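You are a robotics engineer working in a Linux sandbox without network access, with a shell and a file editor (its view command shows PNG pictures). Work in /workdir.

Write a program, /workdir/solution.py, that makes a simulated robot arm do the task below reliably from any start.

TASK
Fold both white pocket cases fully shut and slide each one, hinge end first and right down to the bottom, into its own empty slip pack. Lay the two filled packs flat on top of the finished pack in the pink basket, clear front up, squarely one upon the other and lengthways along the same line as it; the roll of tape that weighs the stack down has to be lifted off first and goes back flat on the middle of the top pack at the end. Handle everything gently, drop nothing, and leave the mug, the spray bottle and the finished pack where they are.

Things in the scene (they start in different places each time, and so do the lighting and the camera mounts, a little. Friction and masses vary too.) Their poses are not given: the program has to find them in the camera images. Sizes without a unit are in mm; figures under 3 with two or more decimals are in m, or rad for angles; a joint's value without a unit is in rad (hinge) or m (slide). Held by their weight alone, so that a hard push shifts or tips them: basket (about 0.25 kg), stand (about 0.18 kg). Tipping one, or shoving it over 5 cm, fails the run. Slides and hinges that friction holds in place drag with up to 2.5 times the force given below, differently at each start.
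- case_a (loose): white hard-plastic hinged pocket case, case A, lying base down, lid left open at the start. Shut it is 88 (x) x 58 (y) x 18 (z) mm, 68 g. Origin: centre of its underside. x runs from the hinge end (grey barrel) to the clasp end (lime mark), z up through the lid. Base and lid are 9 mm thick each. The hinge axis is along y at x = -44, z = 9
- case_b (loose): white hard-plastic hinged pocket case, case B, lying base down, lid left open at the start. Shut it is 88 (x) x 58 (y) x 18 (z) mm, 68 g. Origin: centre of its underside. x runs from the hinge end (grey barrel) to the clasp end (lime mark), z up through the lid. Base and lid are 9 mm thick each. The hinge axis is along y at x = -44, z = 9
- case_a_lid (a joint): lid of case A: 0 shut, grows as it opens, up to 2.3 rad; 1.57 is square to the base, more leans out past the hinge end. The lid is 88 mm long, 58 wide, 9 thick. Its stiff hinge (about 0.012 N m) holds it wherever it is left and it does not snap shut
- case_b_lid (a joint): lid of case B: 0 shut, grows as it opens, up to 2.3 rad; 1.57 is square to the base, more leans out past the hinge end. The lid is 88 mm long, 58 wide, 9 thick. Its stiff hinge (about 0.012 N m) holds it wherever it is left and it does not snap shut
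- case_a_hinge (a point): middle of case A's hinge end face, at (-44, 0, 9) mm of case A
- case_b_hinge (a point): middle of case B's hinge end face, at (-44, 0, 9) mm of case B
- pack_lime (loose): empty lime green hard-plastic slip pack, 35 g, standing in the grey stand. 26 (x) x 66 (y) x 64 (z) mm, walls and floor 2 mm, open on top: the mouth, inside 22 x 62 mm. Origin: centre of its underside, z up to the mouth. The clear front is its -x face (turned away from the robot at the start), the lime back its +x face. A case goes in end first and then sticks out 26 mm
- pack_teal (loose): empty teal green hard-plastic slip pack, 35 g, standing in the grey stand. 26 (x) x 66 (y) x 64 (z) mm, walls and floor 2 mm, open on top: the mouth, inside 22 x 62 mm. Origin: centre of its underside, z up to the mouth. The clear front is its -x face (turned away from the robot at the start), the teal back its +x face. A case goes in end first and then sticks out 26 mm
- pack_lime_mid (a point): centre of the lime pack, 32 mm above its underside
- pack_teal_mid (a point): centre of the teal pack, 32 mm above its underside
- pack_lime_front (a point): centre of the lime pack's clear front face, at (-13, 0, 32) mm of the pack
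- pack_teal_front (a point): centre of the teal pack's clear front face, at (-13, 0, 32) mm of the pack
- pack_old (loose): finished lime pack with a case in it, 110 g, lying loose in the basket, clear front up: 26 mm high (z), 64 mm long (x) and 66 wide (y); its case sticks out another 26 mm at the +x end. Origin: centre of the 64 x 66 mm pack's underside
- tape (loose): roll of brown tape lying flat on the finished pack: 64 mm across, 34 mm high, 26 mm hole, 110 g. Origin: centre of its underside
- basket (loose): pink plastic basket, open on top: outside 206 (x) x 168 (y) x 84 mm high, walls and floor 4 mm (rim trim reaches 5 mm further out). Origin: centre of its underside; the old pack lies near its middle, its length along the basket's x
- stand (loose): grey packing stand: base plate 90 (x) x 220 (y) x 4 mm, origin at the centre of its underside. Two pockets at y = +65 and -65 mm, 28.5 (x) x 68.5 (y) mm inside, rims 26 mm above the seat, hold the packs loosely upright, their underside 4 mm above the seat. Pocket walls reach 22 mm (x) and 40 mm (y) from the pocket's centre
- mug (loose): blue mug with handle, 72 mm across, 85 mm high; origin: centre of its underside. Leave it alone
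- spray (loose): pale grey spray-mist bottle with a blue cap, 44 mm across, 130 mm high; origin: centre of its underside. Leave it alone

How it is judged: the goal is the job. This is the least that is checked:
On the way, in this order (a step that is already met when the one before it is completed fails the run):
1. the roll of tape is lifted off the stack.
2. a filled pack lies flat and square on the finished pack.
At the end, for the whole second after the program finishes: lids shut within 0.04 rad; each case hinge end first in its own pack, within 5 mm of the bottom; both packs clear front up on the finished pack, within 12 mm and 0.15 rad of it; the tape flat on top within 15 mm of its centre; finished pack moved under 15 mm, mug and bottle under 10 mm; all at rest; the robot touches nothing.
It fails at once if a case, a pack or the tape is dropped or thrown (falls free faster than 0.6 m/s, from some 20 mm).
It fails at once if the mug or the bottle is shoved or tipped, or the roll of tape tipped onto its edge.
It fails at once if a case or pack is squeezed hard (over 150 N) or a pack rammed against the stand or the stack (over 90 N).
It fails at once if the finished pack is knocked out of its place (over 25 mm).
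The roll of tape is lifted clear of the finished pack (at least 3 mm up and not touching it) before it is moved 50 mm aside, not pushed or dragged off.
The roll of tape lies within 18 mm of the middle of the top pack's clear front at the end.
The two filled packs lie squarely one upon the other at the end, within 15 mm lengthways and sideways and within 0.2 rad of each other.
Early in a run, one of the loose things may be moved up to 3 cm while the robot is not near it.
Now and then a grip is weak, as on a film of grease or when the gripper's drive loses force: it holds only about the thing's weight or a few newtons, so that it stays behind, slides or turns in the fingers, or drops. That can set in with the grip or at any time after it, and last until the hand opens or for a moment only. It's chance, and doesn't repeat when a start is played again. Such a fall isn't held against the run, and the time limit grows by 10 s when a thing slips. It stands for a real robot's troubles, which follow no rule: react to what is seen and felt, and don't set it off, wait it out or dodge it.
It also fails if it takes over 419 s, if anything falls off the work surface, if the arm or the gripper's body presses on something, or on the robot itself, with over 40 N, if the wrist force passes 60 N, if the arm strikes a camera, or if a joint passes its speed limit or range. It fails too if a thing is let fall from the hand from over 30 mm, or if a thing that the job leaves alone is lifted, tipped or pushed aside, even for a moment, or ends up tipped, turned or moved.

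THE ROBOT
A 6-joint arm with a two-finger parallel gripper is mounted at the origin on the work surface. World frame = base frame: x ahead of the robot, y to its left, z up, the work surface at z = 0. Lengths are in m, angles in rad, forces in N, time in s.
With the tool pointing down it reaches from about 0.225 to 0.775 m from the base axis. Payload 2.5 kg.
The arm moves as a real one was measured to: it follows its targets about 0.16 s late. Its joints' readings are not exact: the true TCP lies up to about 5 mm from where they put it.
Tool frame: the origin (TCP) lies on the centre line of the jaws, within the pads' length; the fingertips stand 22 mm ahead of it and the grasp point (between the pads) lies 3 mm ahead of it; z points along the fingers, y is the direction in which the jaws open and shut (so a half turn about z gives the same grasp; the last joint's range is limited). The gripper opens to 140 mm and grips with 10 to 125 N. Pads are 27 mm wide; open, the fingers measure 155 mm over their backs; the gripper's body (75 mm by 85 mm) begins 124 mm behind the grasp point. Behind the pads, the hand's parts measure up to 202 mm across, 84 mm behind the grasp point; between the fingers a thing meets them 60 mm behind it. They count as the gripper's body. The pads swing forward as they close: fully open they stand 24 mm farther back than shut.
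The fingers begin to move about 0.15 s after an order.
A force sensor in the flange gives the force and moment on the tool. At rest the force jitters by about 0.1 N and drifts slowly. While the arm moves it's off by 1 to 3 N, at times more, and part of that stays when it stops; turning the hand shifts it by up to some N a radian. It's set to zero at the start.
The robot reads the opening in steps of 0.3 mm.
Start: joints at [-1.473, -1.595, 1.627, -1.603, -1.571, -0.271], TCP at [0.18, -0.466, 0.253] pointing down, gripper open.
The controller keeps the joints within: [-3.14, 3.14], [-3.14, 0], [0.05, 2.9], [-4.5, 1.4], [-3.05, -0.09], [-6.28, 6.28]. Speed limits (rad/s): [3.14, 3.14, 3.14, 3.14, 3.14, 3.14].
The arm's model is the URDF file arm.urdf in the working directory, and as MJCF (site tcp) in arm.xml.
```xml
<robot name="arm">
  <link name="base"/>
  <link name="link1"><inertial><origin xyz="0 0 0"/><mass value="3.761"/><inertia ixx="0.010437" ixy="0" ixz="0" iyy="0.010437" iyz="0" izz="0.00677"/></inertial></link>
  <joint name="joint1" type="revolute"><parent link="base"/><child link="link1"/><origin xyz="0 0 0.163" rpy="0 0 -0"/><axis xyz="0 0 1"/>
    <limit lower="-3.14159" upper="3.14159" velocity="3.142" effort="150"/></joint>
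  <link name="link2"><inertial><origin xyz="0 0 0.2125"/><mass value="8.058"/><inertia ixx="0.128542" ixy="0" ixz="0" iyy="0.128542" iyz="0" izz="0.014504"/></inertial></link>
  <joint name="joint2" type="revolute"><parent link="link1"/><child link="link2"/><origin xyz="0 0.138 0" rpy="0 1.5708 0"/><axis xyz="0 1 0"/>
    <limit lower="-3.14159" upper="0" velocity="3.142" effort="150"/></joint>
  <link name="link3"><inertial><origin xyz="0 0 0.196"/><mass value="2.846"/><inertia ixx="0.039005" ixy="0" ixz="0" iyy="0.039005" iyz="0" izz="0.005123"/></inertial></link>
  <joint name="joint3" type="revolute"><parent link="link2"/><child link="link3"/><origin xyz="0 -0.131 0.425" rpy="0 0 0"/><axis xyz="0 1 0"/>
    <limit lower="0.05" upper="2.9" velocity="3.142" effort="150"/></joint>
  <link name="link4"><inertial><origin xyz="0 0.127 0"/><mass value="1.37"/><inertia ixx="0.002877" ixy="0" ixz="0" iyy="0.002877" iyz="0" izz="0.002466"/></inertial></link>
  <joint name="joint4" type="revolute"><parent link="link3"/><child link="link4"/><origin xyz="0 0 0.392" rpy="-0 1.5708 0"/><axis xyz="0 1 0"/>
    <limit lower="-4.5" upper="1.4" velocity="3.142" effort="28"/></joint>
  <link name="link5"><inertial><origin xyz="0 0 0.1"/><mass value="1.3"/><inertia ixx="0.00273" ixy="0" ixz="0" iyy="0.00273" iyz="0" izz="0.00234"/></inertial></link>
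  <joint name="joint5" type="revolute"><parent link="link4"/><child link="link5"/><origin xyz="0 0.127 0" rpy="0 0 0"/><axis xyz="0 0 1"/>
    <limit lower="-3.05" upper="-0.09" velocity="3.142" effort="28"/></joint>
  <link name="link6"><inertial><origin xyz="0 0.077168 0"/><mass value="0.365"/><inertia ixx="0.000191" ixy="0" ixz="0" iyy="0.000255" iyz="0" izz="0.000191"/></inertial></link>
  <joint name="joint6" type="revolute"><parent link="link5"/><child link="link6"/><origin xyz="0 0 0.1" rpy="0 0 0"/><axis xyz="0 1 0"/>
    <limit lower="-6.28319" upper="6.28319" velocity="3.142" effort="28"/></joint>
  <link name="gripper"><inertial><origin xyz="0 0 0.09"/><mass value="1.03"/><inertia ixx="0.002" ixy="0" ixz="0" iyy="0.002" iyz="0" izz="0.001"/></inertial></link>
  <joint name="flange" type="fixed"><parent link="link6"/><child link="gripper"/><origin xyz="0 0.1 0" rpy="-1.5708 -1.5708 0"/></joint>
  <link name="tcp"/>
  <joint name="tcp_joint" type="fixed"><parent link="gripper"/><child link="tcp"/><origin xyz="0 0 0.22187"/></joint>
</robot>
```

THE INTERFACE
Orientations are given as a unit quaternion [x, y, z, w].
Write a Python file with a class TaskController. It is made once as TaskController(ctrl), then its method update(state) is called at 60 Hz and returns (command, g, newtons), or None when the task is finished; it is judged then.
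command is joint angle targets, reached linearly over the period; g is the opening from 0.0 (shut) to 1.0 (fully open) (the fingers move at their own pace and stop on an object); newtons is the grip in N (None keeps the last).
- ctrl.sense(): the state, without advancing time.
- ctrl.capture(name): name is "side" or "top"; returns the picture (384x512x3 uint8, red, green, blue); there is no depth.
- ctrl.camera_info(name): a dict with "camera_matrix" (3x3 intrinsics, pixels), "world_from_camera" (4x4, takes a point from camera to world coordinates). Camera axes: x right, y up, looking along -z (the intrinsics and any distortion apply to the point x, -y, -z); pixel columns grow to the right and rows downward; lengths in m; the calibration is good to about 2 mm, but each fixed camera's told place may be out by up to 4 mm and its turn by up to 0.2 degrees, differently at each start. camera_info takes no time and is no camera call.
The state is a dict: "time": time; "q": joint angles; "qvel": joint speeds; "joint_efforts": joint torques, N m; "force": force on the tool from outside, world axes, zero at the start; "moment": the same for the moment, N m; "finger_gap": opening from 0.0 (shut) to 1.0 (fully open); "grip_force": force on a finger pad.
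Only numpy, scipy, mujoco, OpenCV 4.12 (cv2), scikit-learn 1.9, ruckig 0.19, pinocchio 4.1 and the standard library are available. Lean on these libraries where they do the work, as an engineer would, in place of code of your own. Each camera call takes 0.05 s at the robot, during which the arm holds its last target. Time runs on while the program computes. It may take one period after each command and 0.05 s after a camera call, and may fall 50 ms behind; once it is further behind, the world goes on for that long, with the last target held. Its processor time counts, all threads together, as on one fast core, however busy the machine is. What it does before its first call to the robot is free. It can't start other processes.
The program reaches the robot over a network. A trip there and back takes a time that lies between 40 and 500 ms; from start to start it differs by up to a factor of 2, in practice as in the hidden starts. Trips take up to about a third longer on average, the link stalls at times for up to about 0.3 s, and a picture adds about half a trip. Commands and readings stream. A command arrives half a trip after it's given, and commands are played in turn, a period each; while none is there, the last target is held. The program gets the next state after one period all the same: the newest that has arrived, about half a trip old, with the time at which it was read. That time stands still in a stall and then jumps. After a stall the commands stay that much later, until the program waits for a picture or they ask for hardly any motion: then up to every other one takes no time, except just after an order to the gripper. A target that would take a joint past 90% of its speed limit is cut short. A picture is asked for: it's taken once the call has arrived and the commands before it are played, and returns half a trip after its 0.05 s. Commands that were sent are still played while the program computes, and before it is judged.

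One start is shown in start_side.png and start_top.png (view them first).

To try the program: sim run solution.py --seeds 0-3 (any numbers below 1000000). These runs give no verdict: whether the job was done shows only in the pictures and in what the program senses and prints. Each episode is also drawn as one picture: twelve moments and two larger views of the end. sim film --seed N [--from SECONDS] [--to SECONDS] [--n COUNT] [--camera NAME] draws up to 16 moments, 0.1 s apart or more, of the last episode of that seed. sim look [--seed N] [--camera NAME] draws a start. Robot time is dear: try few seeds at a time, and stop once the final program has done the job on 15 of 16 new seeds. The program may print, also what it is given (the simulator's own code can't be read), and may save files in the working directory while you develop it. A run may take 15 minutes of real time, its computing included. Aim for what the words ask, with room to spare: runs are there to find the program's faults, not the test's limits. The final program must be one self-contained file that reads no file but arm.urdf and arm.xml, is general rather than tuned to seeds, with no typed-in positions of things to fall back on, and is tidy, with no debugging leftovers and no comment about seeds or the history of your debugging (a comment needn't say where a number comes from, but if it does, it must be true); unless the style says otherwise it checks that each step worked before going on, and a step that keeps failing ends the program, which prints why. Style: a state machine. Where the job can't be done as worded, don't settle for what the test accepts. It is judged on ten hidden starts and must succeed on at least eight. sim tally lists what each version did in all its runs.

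View /workdir/start_side.png

View /workdir/start_top.png

```bash
cd /workdir; ls -la; cat arm.xml; sim --help; nproc; free -g; which python python3; python3 -V
```

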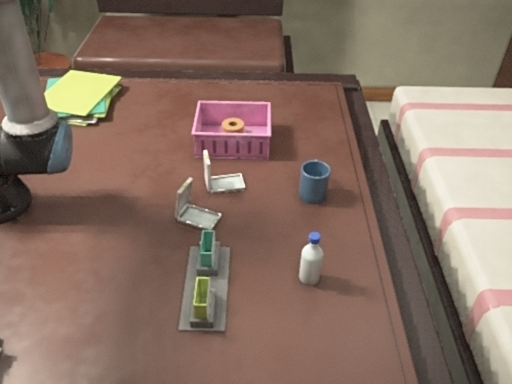

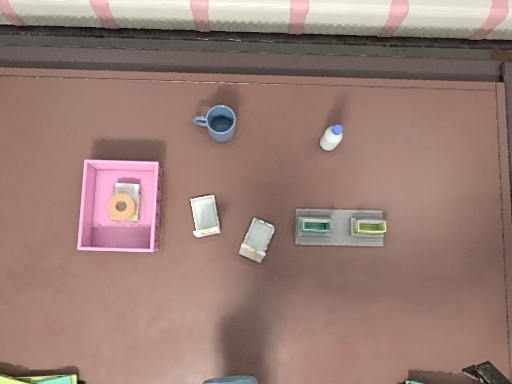

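```text
total 488
drwxr-xr-x  3 agent agent   4096 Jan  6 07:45 .
drwxr-xr-x 23 root  root    4096 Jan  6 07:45 ..
-rw-r--r--  1 agent agent   2854 Jan  1  1970 arm.urdf
-rw-r--r--  1 agent agent   1910 Jan  1  1970 arm.xml
drwxr-xr-x  2 agent agent   4096 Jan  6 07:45 pics
-rw-r--r--  1 agent agent 241821 Jan  1  1970 start_side.png
-rw-r--r--  1 agent agent 231041 Jan  1  1970 start_top.png
<mujoco model="arm">
  <compiler angle="radian" eulerseq="XYZ"/>
  <worldbody>
    <body name="link1" pos="0 0 0.163" euler="0 0 -0">
      <joint name="joint1" axis="0 0 1" range="-3.14159 3.14159" armature="2.92"/>
      <inertial pos="0 0 0" mass="3.761" fullinertia="0.010437 0.010437 0.00677 0 0 0"/>
      <body name="link2" pos="0 0.138 0" euler="0 1.5708 0">
        <joint name="joint2" axis="0 1 0" range="-3.14159 0" armature="2.93"/>
        <inertial pos="0 0 0.2125" mass="8.058" fullinertia="0.128542 0.128542 0.014504 0 0 0"/>
        <body name="link3" pos="0 -0.131 0.425" euler="0 0 0">
          <joint name="joint3" axis="0 1 0" range="0.05 2.9" armature="2.59"/>
          <inertial pos="0 0 0.196" mass="2.846" fullinertia="0.039005 0.039005 0.005123 0 0 0"/>
          <body name="link4" pos="0 0 0.392" euler="-0 1.5708 0">
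            <joint name="joint4" axis="0 1 0" range="-4.5 1.4" armature="0.304"/>
            <inertial pos="0 0.127 0" mass="1.37" fullinertia="0.002877 0.002877 0.002466 0 0 0"/>
            <body name="link5" pos="0 0.127 0" euler="0 0 0">
              <joint name="joint5" axis="0 0 1" range="-3.05 -0.09" armature="0.299"/>
              <inertial pos="0 0 0.1" mass="1.3" fullinertia="0.00273 0.00273 0.00234 0 0 0"/>
              <body name="link6" pos="0 0 0.1" euler="0 0 0">
                <joint name="joint6" axis="0 1 0" range="-6.28319 6.28319" armature="0.292"/>
                <inertial pos="0 0.077168 0" mass="0.365" fullinertia="0.000191 0.000255 0.000191 0 0 0"/>
                <body name="gripper" pos="0 0.1 0" euler="-1.5708 -1.5708 0">
                  <inertial pos="0 0 0.090" mass="1.03" diaginertia="0.002 0.002 0.001"/>
                  <site name="tcp" pos="0 0 0.22187"/>
                </body>
              </body>
            </body>
          </body>
        </body>
      </body>
    </body>
  </worldbody>
</mujoco>usage: sim [-h] {run,look,film,tally} ...

positional arguments:
  {run,look,film,tally}

options:
  -h, --help            show this help message and exit
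4
               total        used        free      shared  buff/cache   available
Mem:               7           0           6           0           0           7
Swap:              0           0           0
/bin/python
/bin/python3
Python 3.13.15
```

```bash
cd /workdir; for c in run look film tally; do sim $c --help; done; ls pics; python -c "import mujoco,cv2,scipy;print(mujoco.__version__,cv2.__version__,scipy.__version__)"; pip list 2>/dev/null
```

```bash
cd /workdir; time sim look --seed 1; ls pics
```

```text
usage: sim run [-h] [--seeds SEEDS] [--film] program

positional arguments:
  program

options:
  -h, --help     show this help message and exit
  --seeds SEEDS
  --film
usage: sim look [-h] [--seed SEED] [--camera CAMERA]

options:
  -h, --help       show this help message and exit
  --seed SEED
  --camera CAMERA
usage: sim film [-h] [--seed SEED] [--from START] [--to STOP] [--n N]
                [--camera CAMERA]

options:
  -h, --help       show this help message and exit
  --seed SEED
  --from START
  --to STOP
  --n N
  --camera CAMERA
usage: sim tally [-h] [program]

positional arguments:
  program

options:
  -h, --help  show this help message and exit
3.10.0 4.12.0 1.16.1
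```

```text
picture: /workdir/pics/look_1.png
look_1.png

real	0m1.648s
user	0m0.029s
sys	0m0.013s
```

View /workdir/pics/look_1.png

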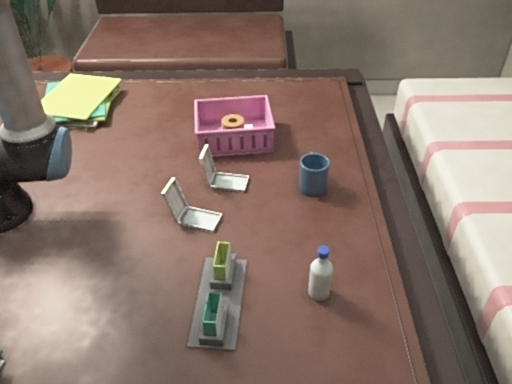

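```bash
cd /workdir; mkdir -p dev data; cat > dev/cap.py <<'E'
import numpy as np, pickle, time, os
class TaskController:
    def __init__(s, ctrl):
        s.c=ctrl; s.n=0
    def update(s, st):
        c=s.c
        d={'st':st}
        for n in ('top','side'):
            d[n]=[c.capture(n) for _ in range(2)]
            d[n+'_info']=c.camera_info(n)
        print(st, c.sense()['time'], d['top_info'], d['side_info'])
        k=len([f for f in os.listdir('/workdir/data') if f.startswith('s')])
        pickle.dump(d,open('/workdir/data/s%d_%d.pkl'%(k,os.getpid()),'wb'))
        return None
E
time sim run dev/cap.py --seeds 0-1; ls data pics
```

```text
seed 0: ran (2.89 s)
  peaks (forces smoothed over 0.04 s; joint_speed as a share of its limit): {'wrist_N': 0.03, 'joint_speed': 0.0}
  printed:
    {'time': 0.0, 'q': array([-1.473312, -1.594512,  1.627236, -1.603488, -1.5708  , -0.271344]), 'qvel': array([ 8.06032765e-04, -3.05164572e-04, -1.06408819e-03, -2.89299040e-04,
           -4.70454930e-04,  4.02535875e-05]), 'joint_efforts': array([ 6.31699790e-03, -2.24647263e+01, -2.37138618e+01, -2.64826606e+00,
           -6.32407914e-03,  3.15602438e-03]), 'force': array([0., 0., 0.]), 'moment': array([-2.99880770e-05, -4.21941824e-04,  2.55236997e-04]), 'grip_force': 0.0, 'finger_gap': 1.0006714285714284} 1.475 {'camera_matrix': array([[483.8207165,   0.       , 248.6684559],
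           [  0.       , 483.8207165, 191.4468574],
           [  0.       ,   0.       ,   1.       ]]), 'world_from_camera': array([[-0.00589368,  0.98784179, -0.15535077,  0.43864546],
           [-0.99998068, -0.00551501,  0.00286841, -0.01553276],
           [ 0.00197678,  0.15536468,  0.98785521,  1.18087542],
           [ 0.        ,  0.        ,  0.        ,  1.        ]])} {'camera_matrix': array([[488.91357598,   0.        , 251.06233232],
           [  0.        , 488.91357598, 194.93362239],
           [  0.        ,   0.        ,   1.        ]]), 'world_from_camera': array([[ 0.99942363, -0.02762615,  0.0197281 ,  0.64131592],
           [ 0.03293949,  0.64865672, -0.76036797, -0.88165557],
           [ 0.00820928,  0.76057955,  0.64919285,  0.79220477],
           [ 0.        ,  0.        ,  0.        ,  1.        ]])}
seed 1: ran (2.94 s)
  peaks (forces smoothed over 0.04 s; joint_speed as a share of its limit): {'wrist_N': 0.03, 'joint_speed': 0.0}
  printed:
    {'time': 0.0, 'q': array([-1.4733  , -1.594488,  1.6272  , -1.603512, -1.5708  , -0.271284]), 'qvel': array([ 2.53556430e-04,  8.42927129e-05, -9.46254507e-04,  9.95631267e-06,
            1.06691426e-03,  7.37351848e-04]), 'joint_efforts': array([ 8.01106191e-03, -2.24749703e+01, -2.37099954e+01, -2.64710591e+00,
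            2.30849402e-03,  7.30601788e-03]), 'force': array([0., 0., 0.]), 'moment': array([0.00489055, 0.00326018, 0.00184281]), 'grip_force': 0.0, 'finger_gap': 1.0006714285714284} 1.5333 {'camera_matrix': array([[483.8207165,   0.       , 248.6684559],
           [  0.       , 483.8207165, 191.4468574],
           [  0.       ,   0.       ,   1.       ]]), 'world_from_camera': array([[-1.99956015e-02,  9.86290417e-01, -1.63802900e-01,
             4.23612987e-01],
           [-9.99796309e-01, -2.01745734e-02,  5.71053465e-04,
            -5.71517993e-03],
           [-2.74142907e-03,  1.63780953e-01,  9.86492921e-01,
             1.20352281e+00],
           [ 0.00000000e+00,  0.00000000e+00,  0.00000000e+00,
             1.00000000e+00]])} {'camera_matrix': array([[488.91357598,   0.        , 251.06233232],
           [  0.        , 488.91357598, 194.93362239],
           [  0.        ,   0.        ,   1.        ]]), 'world_from_camera': array([[ 0.99972905,  0.00868586,  0.02159585,  0.64082682],
           [ 0.01054467,  0.65812171, -0.75283772, -0.86711877],
           [-0.02075174,  0.75286146,  0.6578518 ,  0.80638276],
           [ 0.        ,  0.        ,  0.        ,  1.        ]])}
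2 run
data:
s0_1009.pkl
s1_1008.pkl

pics:
look_1.png

real	0m3.697s
user	0m0.018s
sys	0m0.014s
```

```bash
cd /workdir; sim run dev/cap.py --seeds 2-11 | grep ran; ls data; cat > dev/v.py <<'E'
import pickle,glob,cv2,numpy as np
fs=sorted(glob.glob('data/s*.pkl'))
for n in ('top','side'):
    ims=[pickle.load(open(f,'rb'))[n][0] for f in fs]
    m=np.vstack([np.hstack(ims[i*3:i*3+3]) for i in range(4)])
    cv2.imwrite('pics/m_%s.png'%n,m[...,::-1])
d=pickle.load(open(fs[0],'rb'))
print(np.std(d['top'][0].astype(float)-d['top'][1]))
cv2.imwrite('pics/z1.png',cv2.resize(d['top'][0][130:290,60:410,::-1],None,fx=5,fy=5,interpolation=cv2.INTER_CUBIC))
cv2.imwrite('pics/z2.png',cv2.resize(d['side'][0][80:350,140:350,::-1],None,fx=5,fy=5,interpolation=cv2.INTER_CUBIC))
E
python dev/v.py
```

View /workdir/pics/m_top.png

View /workdir/pics/m_side.png

View /workdir/pics/z1.png

View /workdir/pics/z2.png

```text
seed 2: ran (3.03 s)
seed 3: ran (3.28 s)
seed 4: ran (2.93 s)
seed 5: ran (3.66 s)
seed 6: ran (3.53 s)
seed 7: ran (3.59 s)
seed 8: ran (3.29 s)
seed 9: ran (3.54 s)
seed 10: ran (3.29 s)
seed 11: ran (3.07 s)
s0_1009.pkl
s10_2674.pkl
s11_2671.pkl
s1_1008.pkl
s2_1363.pkl
s3_1359.pkl
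s4_1360.pkl
s5_1361.pkl
s6_2019.pkl
s7_2018.pkl
s8_2015.pkl
s9_2024.pkl
2.0797635920818145
```

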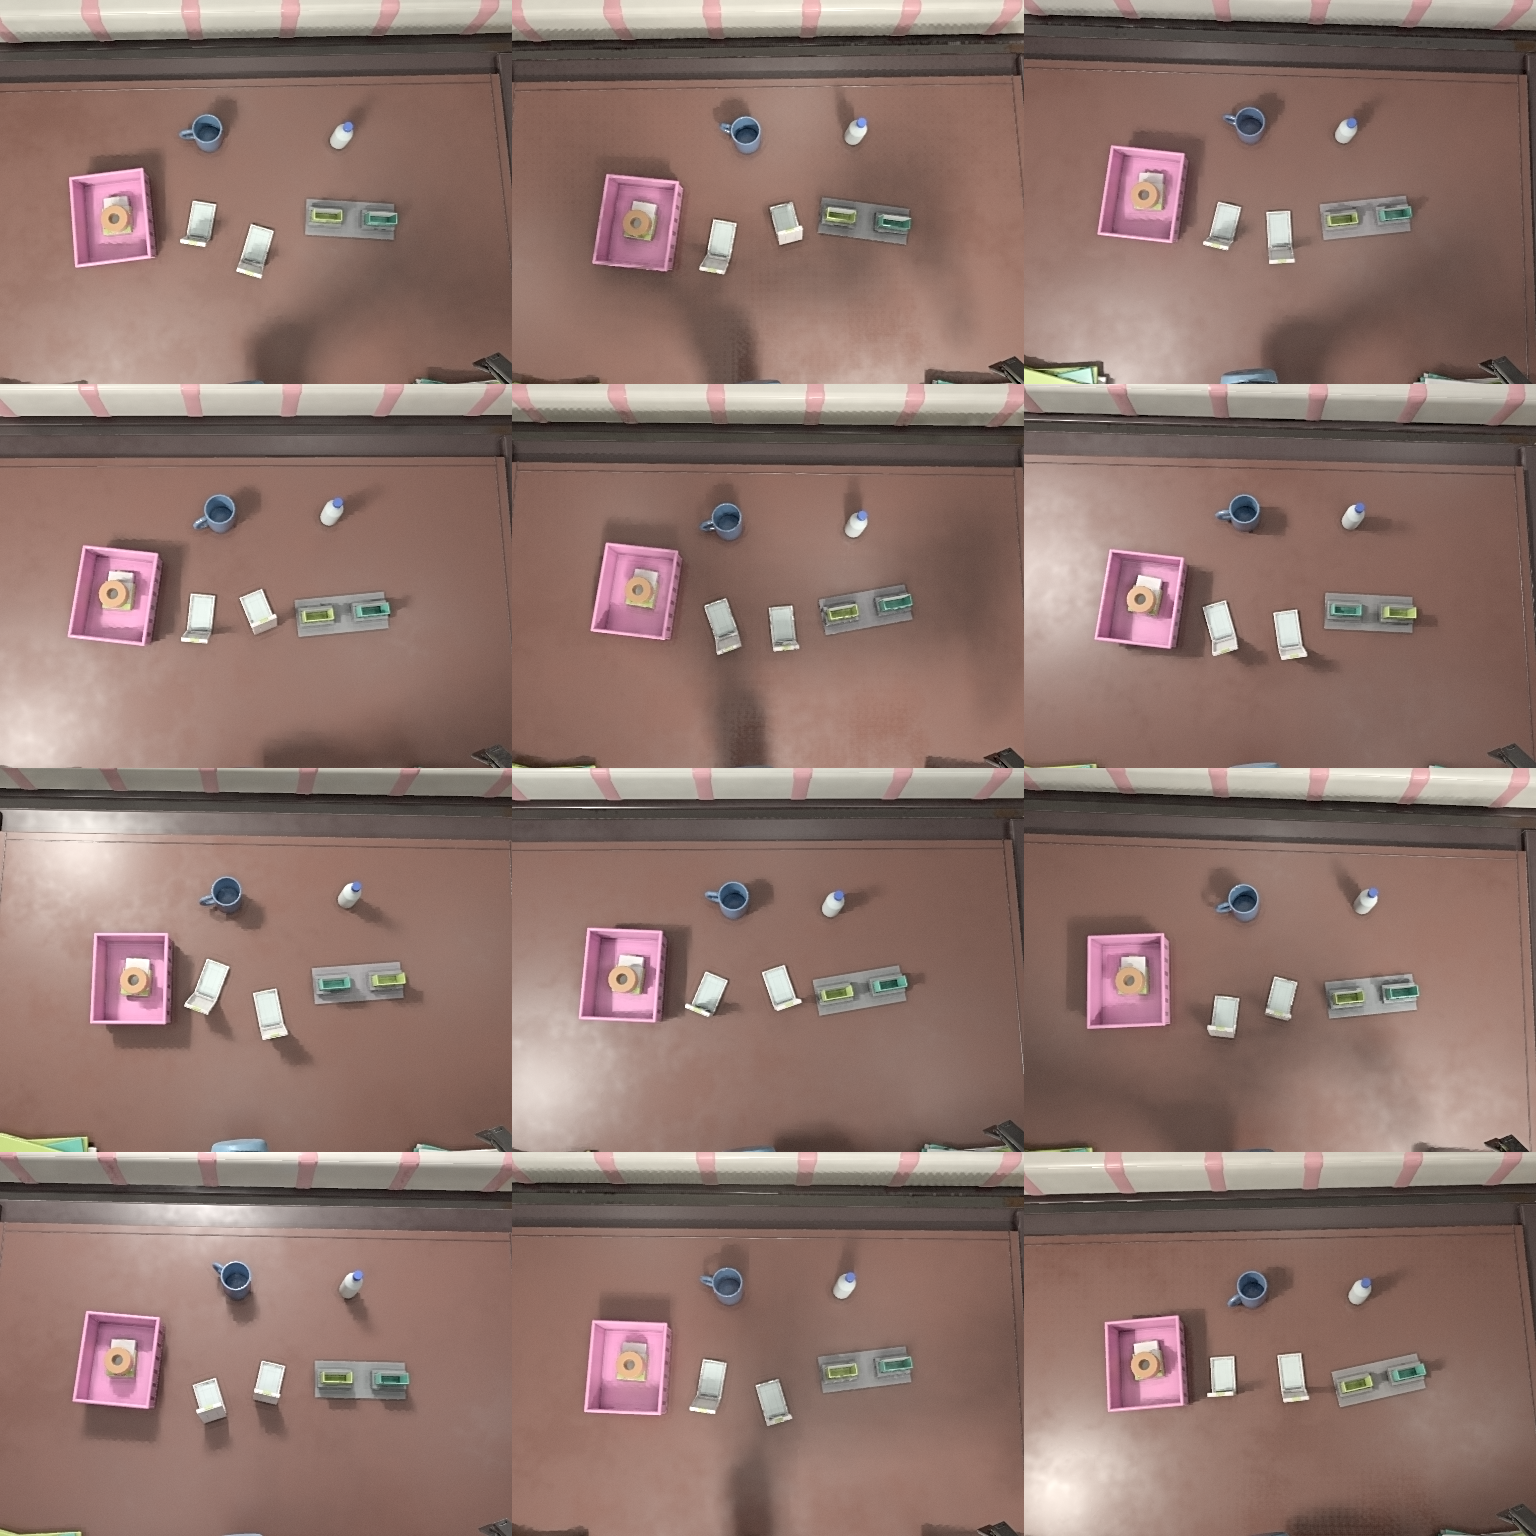

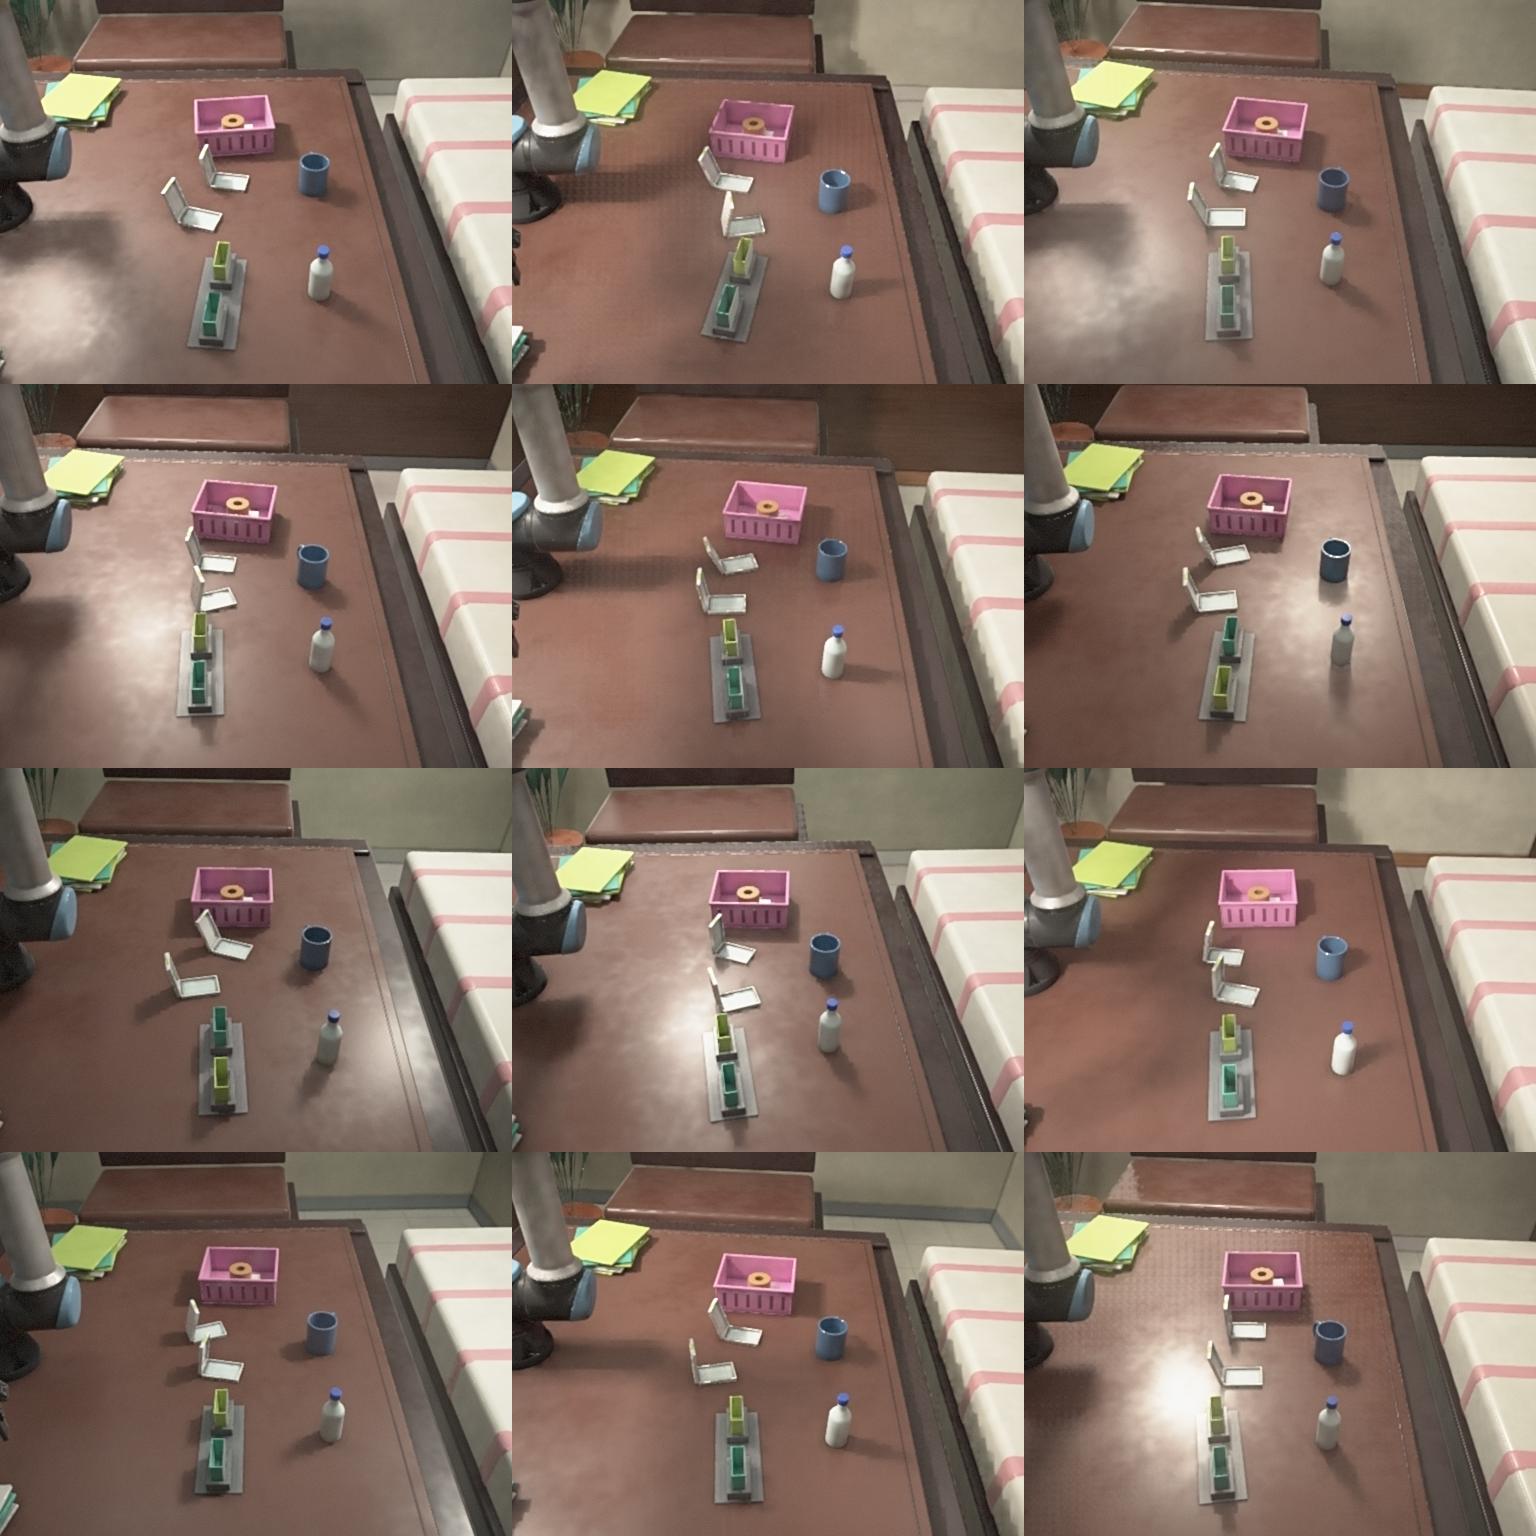

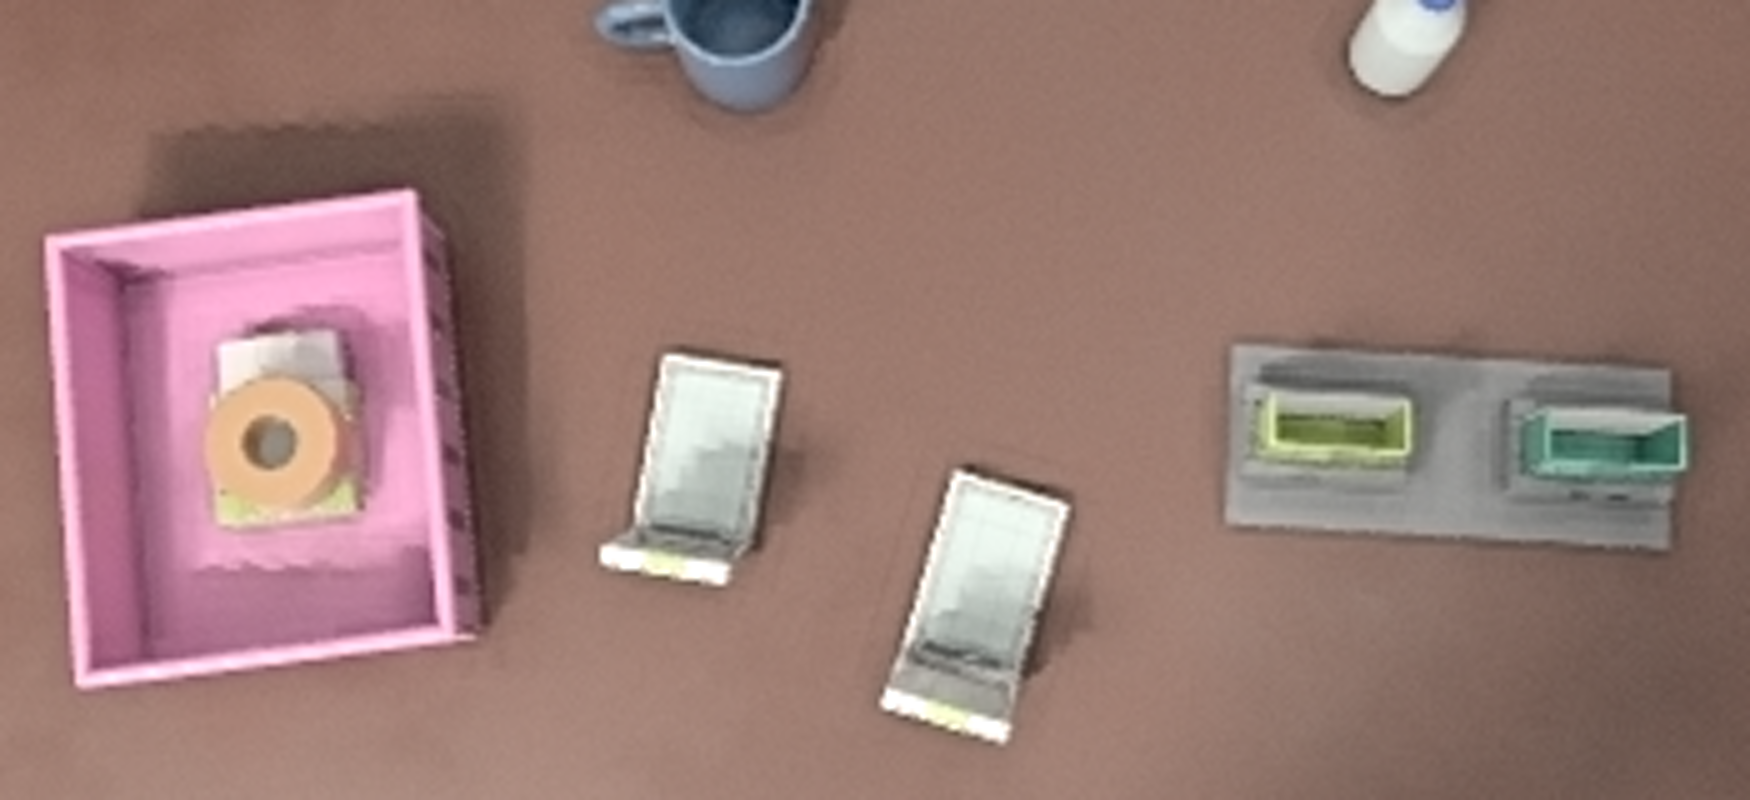

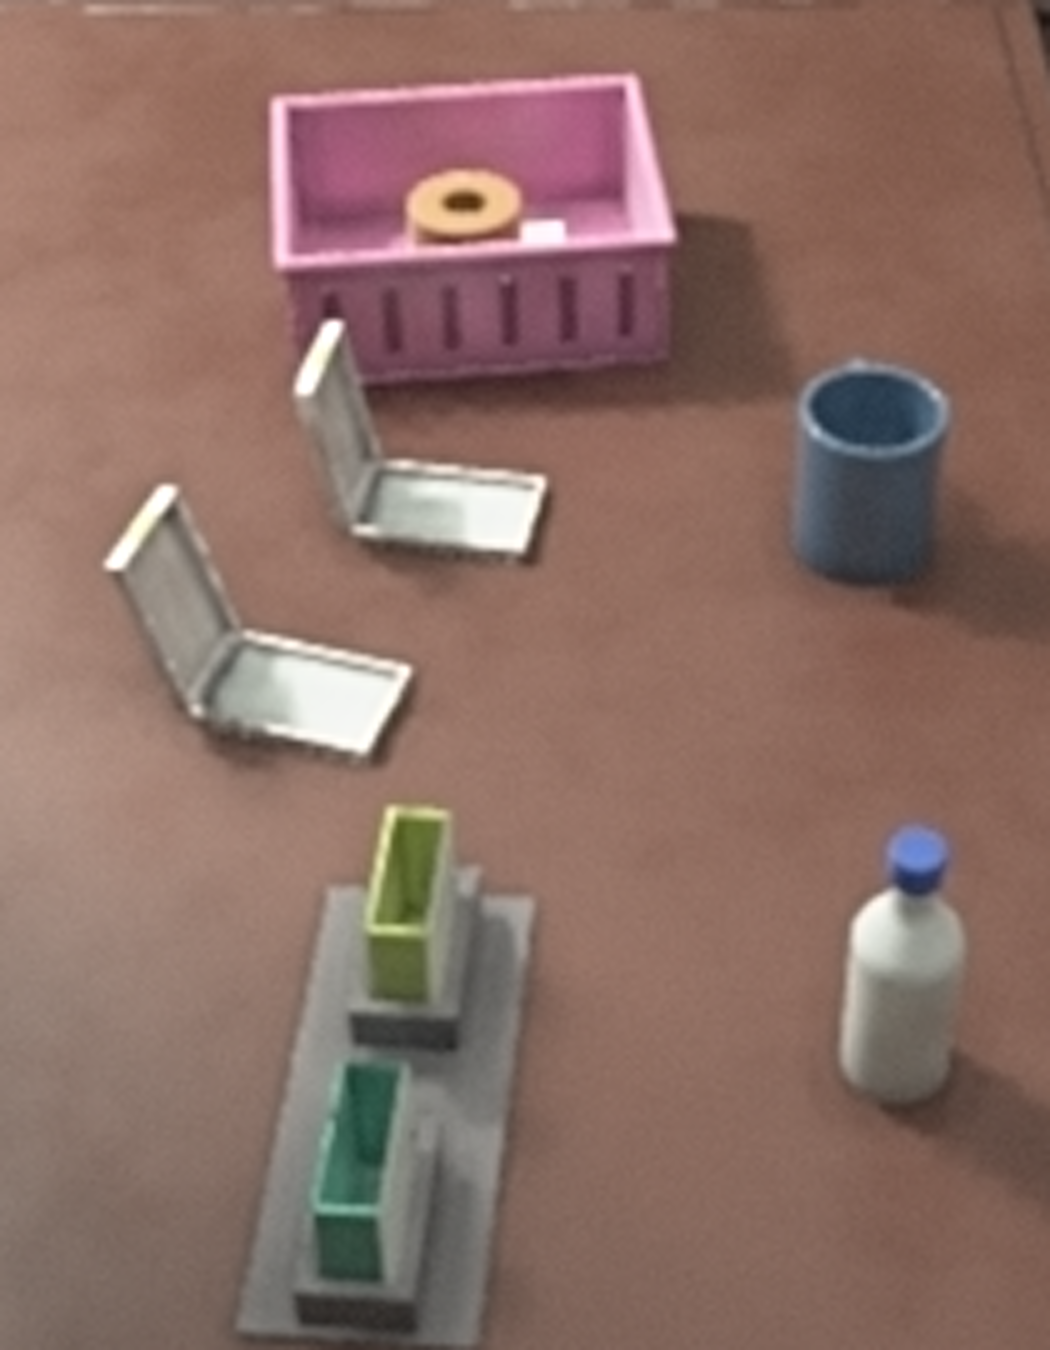

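```bash
cd /workdir; cat > dev/kin.py <<'E'
import numpy as np, mujoco
from scipy.spatial.transform import Rotation as Rot
m=mujoco.MjModel.from_xml_path('/workdir/arm.xml'); d=mujoco.MjData(m)
def fk(q):
    d.qpos[:]=q; mujoco.mj_kinematics(m,d); T=np.eye(4); T[:3,:3]=d.site_xmat[0].reshape(3,3); T[:3,3]=d.site_xpos[0]; return T
def ik(T,q):
    q=q.copy(); J=np.zeros((6,6))
    for i in range(100):
        C=fk(q); e=np.r_[T[:3,3]-C[:3,3],Rot.from_matrix(T[:3,:3]@C[:3,:3].T).as_rotvec()]
        if np.abs(e).max()<1e-6: return q
        mujoco.mj_comPos(m,d); mujoco.mj_jacSite(m,d,J[:3],J[3:],0)
        dq=np.linalg.solve(J.T@J+1e-6*np.eye(6),J.T@e); q+=dq*min(1,.3/np.abs(dq).max())
    return None
def tool(p,yaw=0,tilt=0):
    T=np.eye(4); T[:3,:3]=Rot.from_euler('ZY',[yaw,tilt+np.pi]).as_matrix(); T[:3,3]=p; return T
E
cat > dev/p1.py <<'E'
import sys; sys.path.insert(0,'/workdir/dev')
import numpy as np, pickle
exec(open('/workdir/dev/kin.py').read())
class TaskController:
    def __init__(s,c): s.c=c; s.g=1.; s.gen=s.run(); s.log=[]; s.shots=[]
    def update(s,st):
        s.st=st
        if not s.log: s.q=st['q'].copy()
        s.log.append((st,s.q.copy(),s.g))
        try: next(s.gen)
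        except StopIteration:
            pickle.dump((s.log,s.shots,{n:s.c.camera_info(n) for n in('top','side')}),open('/workdir/data/p1.pkl','wb')); return None
        return s.q,s.g,20
    def go(s,T,t):
        q0=s.q.copy(); q1=ik(T,q0); n=int(t*60)
        for i in range(1,n+1):
            u=i/n; s.q=q0+(q1-q0)*(3*u*u-2*u**3); yield
    def wait(s,t):
        for i in range(int(t*60)): yield
    def shot(s):
        yield from s.wait(.7)
        s.shots.append((s.st,{n:s.c.capture(n) for n in('top','side')}))
    def run(s):
        yield from s.shot()
        yield from s.go(tool([.36,-.15,.2]),2.5); yield from s.shot()
        s.g=0.42
        yield from s.go(tool([.5,-.12,.17],0,-.8),2); yield from s.shot()
        s.g=0
        yield from s.wait(1); yield from s.shot()
        s.g=.42
        yield from s.go(tool([.45,-.12,.17],0,.8),2.5); yield from s.shot()
        yield from s.go(tool([.42,-.15,.17],1.57,0),2.5); yield from s.shot()
        s.g=0
        yield from s.go(tool([.36,-.15,.035],0,0),2.5); yield from s.shot()
        for g,tilt,z in((0,0,.035),(.5,-.785,.036)):
            s.g=g
            yield from s.go(tool([.36,-.15,.08],0,0),.7)
            yield from s.go(tool([.40,-.15,.08],0,tilt),1.5)
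            yield from s.go(tool([.40,-.15,z],0,tilt),1.); yield from s.wait(.7)
            f0=s.st['force'].copy()
            while s.st['force'][2]-f0[2]<6 and z>0.005:
                z-=.003/60; s.q=ik(tool([.40,-.15,z],0,tilt),s.q); yield
            yield from s.shot()
            print(z,fk(s.st['q'])[:3,3],s.st['force']-f0)
E
python - <<'E'
exec(open('/workdir/dev/kin.py').read())
q0=np.array([-1.473, -1.595, 1.627, -1.603, -1.571, -0.271]); print(fk(q0).round(3))
q=ik(tool([.36,-.15,.2]),q0); print(q)
for p in ([.58,.3,.06],[.62,.33,.06],[.62,.33,.14],[.6,-.33,.06]):
  for t in (-.8,.6,.7,.785): print(p,t,ik(tool(p,0,t),q))
E
```

```text
[[ 0.36  -0.933 -0.     0.18 ]
 [-0.933 -0.36  -0.    -0.466]
 [ 0.     0.    -1.     0.253]
 [ 0.     0.     0.     1.   ]]
[-0.74552708 -1.86390331  1.98666901 -1.69357186 -1.57079903  2.39606925]
[0.58, 0.3, 0.06] -0.8 [ 0.41450065 -1.16356641  2.20113855 -3.36415219 -1.86388054  3.43904781]
[0.58, 0.3, 0.06] 0.6 [ 0.2107641  -0.66310374  0.77393742 -1.092022   -1.45239624  3.3163682 ]
[0.58, 0.3, 0.06] 0.7 [ 0.20432583 -0.5471183   0.58357248 -0.91759582 -1.43970849  3.29877766]
[0.58, 0.3, 0.06] 0.785 [ 0.19952254 -0.41985473  0.36518861 -0.74115533 -1.4302439   3.28367555]
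[0.62, 0.33, 0.06] -0.8 [ 0.43763112 -1.08758282  2.05730229 -3.29106086 -1.87970093  3.45671649]
[0.62, 0.33, 0.06] 0.6 [ 0.23529211 -0.44973212  0.36471578 -0.89874026 -1.43878335  3.3369331 ]
[0.62, 0.33, 0.06] 0.7 None
[0.62, 0.33, 0.06] 0.785 None
[0.62, 0.33, 0.14] -0.8 [ 0.43763059 -1.24772305  2.00739695 -3.08101573 -1.87970109  3.45671562]
[0.62, 0.33, 0.14] 0.6 None
[0.62, 0.33, 0.14] 0.7 None
[0.62, 0.33, 0.14] 0.785 None
[0.6, -0.33, 0.06] -0.8 [-1.00358323 -1.17841369  2.13280618 -3.03050237 -0.92100872  2.31149674]
[0.6, -0.33, 0.06] 0.6 [-0.55802281 -0.56196927  0.59670733 -1.07969352 -1.87442718  2.66588334]
[0.6, -0.33, 0.06] 0.7 [-0.54226641 -0.40783729  0.32323375 -0.86122131 -1.90971779  2.70977339]
[0.6, -0.33, 0.06] 0.785 None
```

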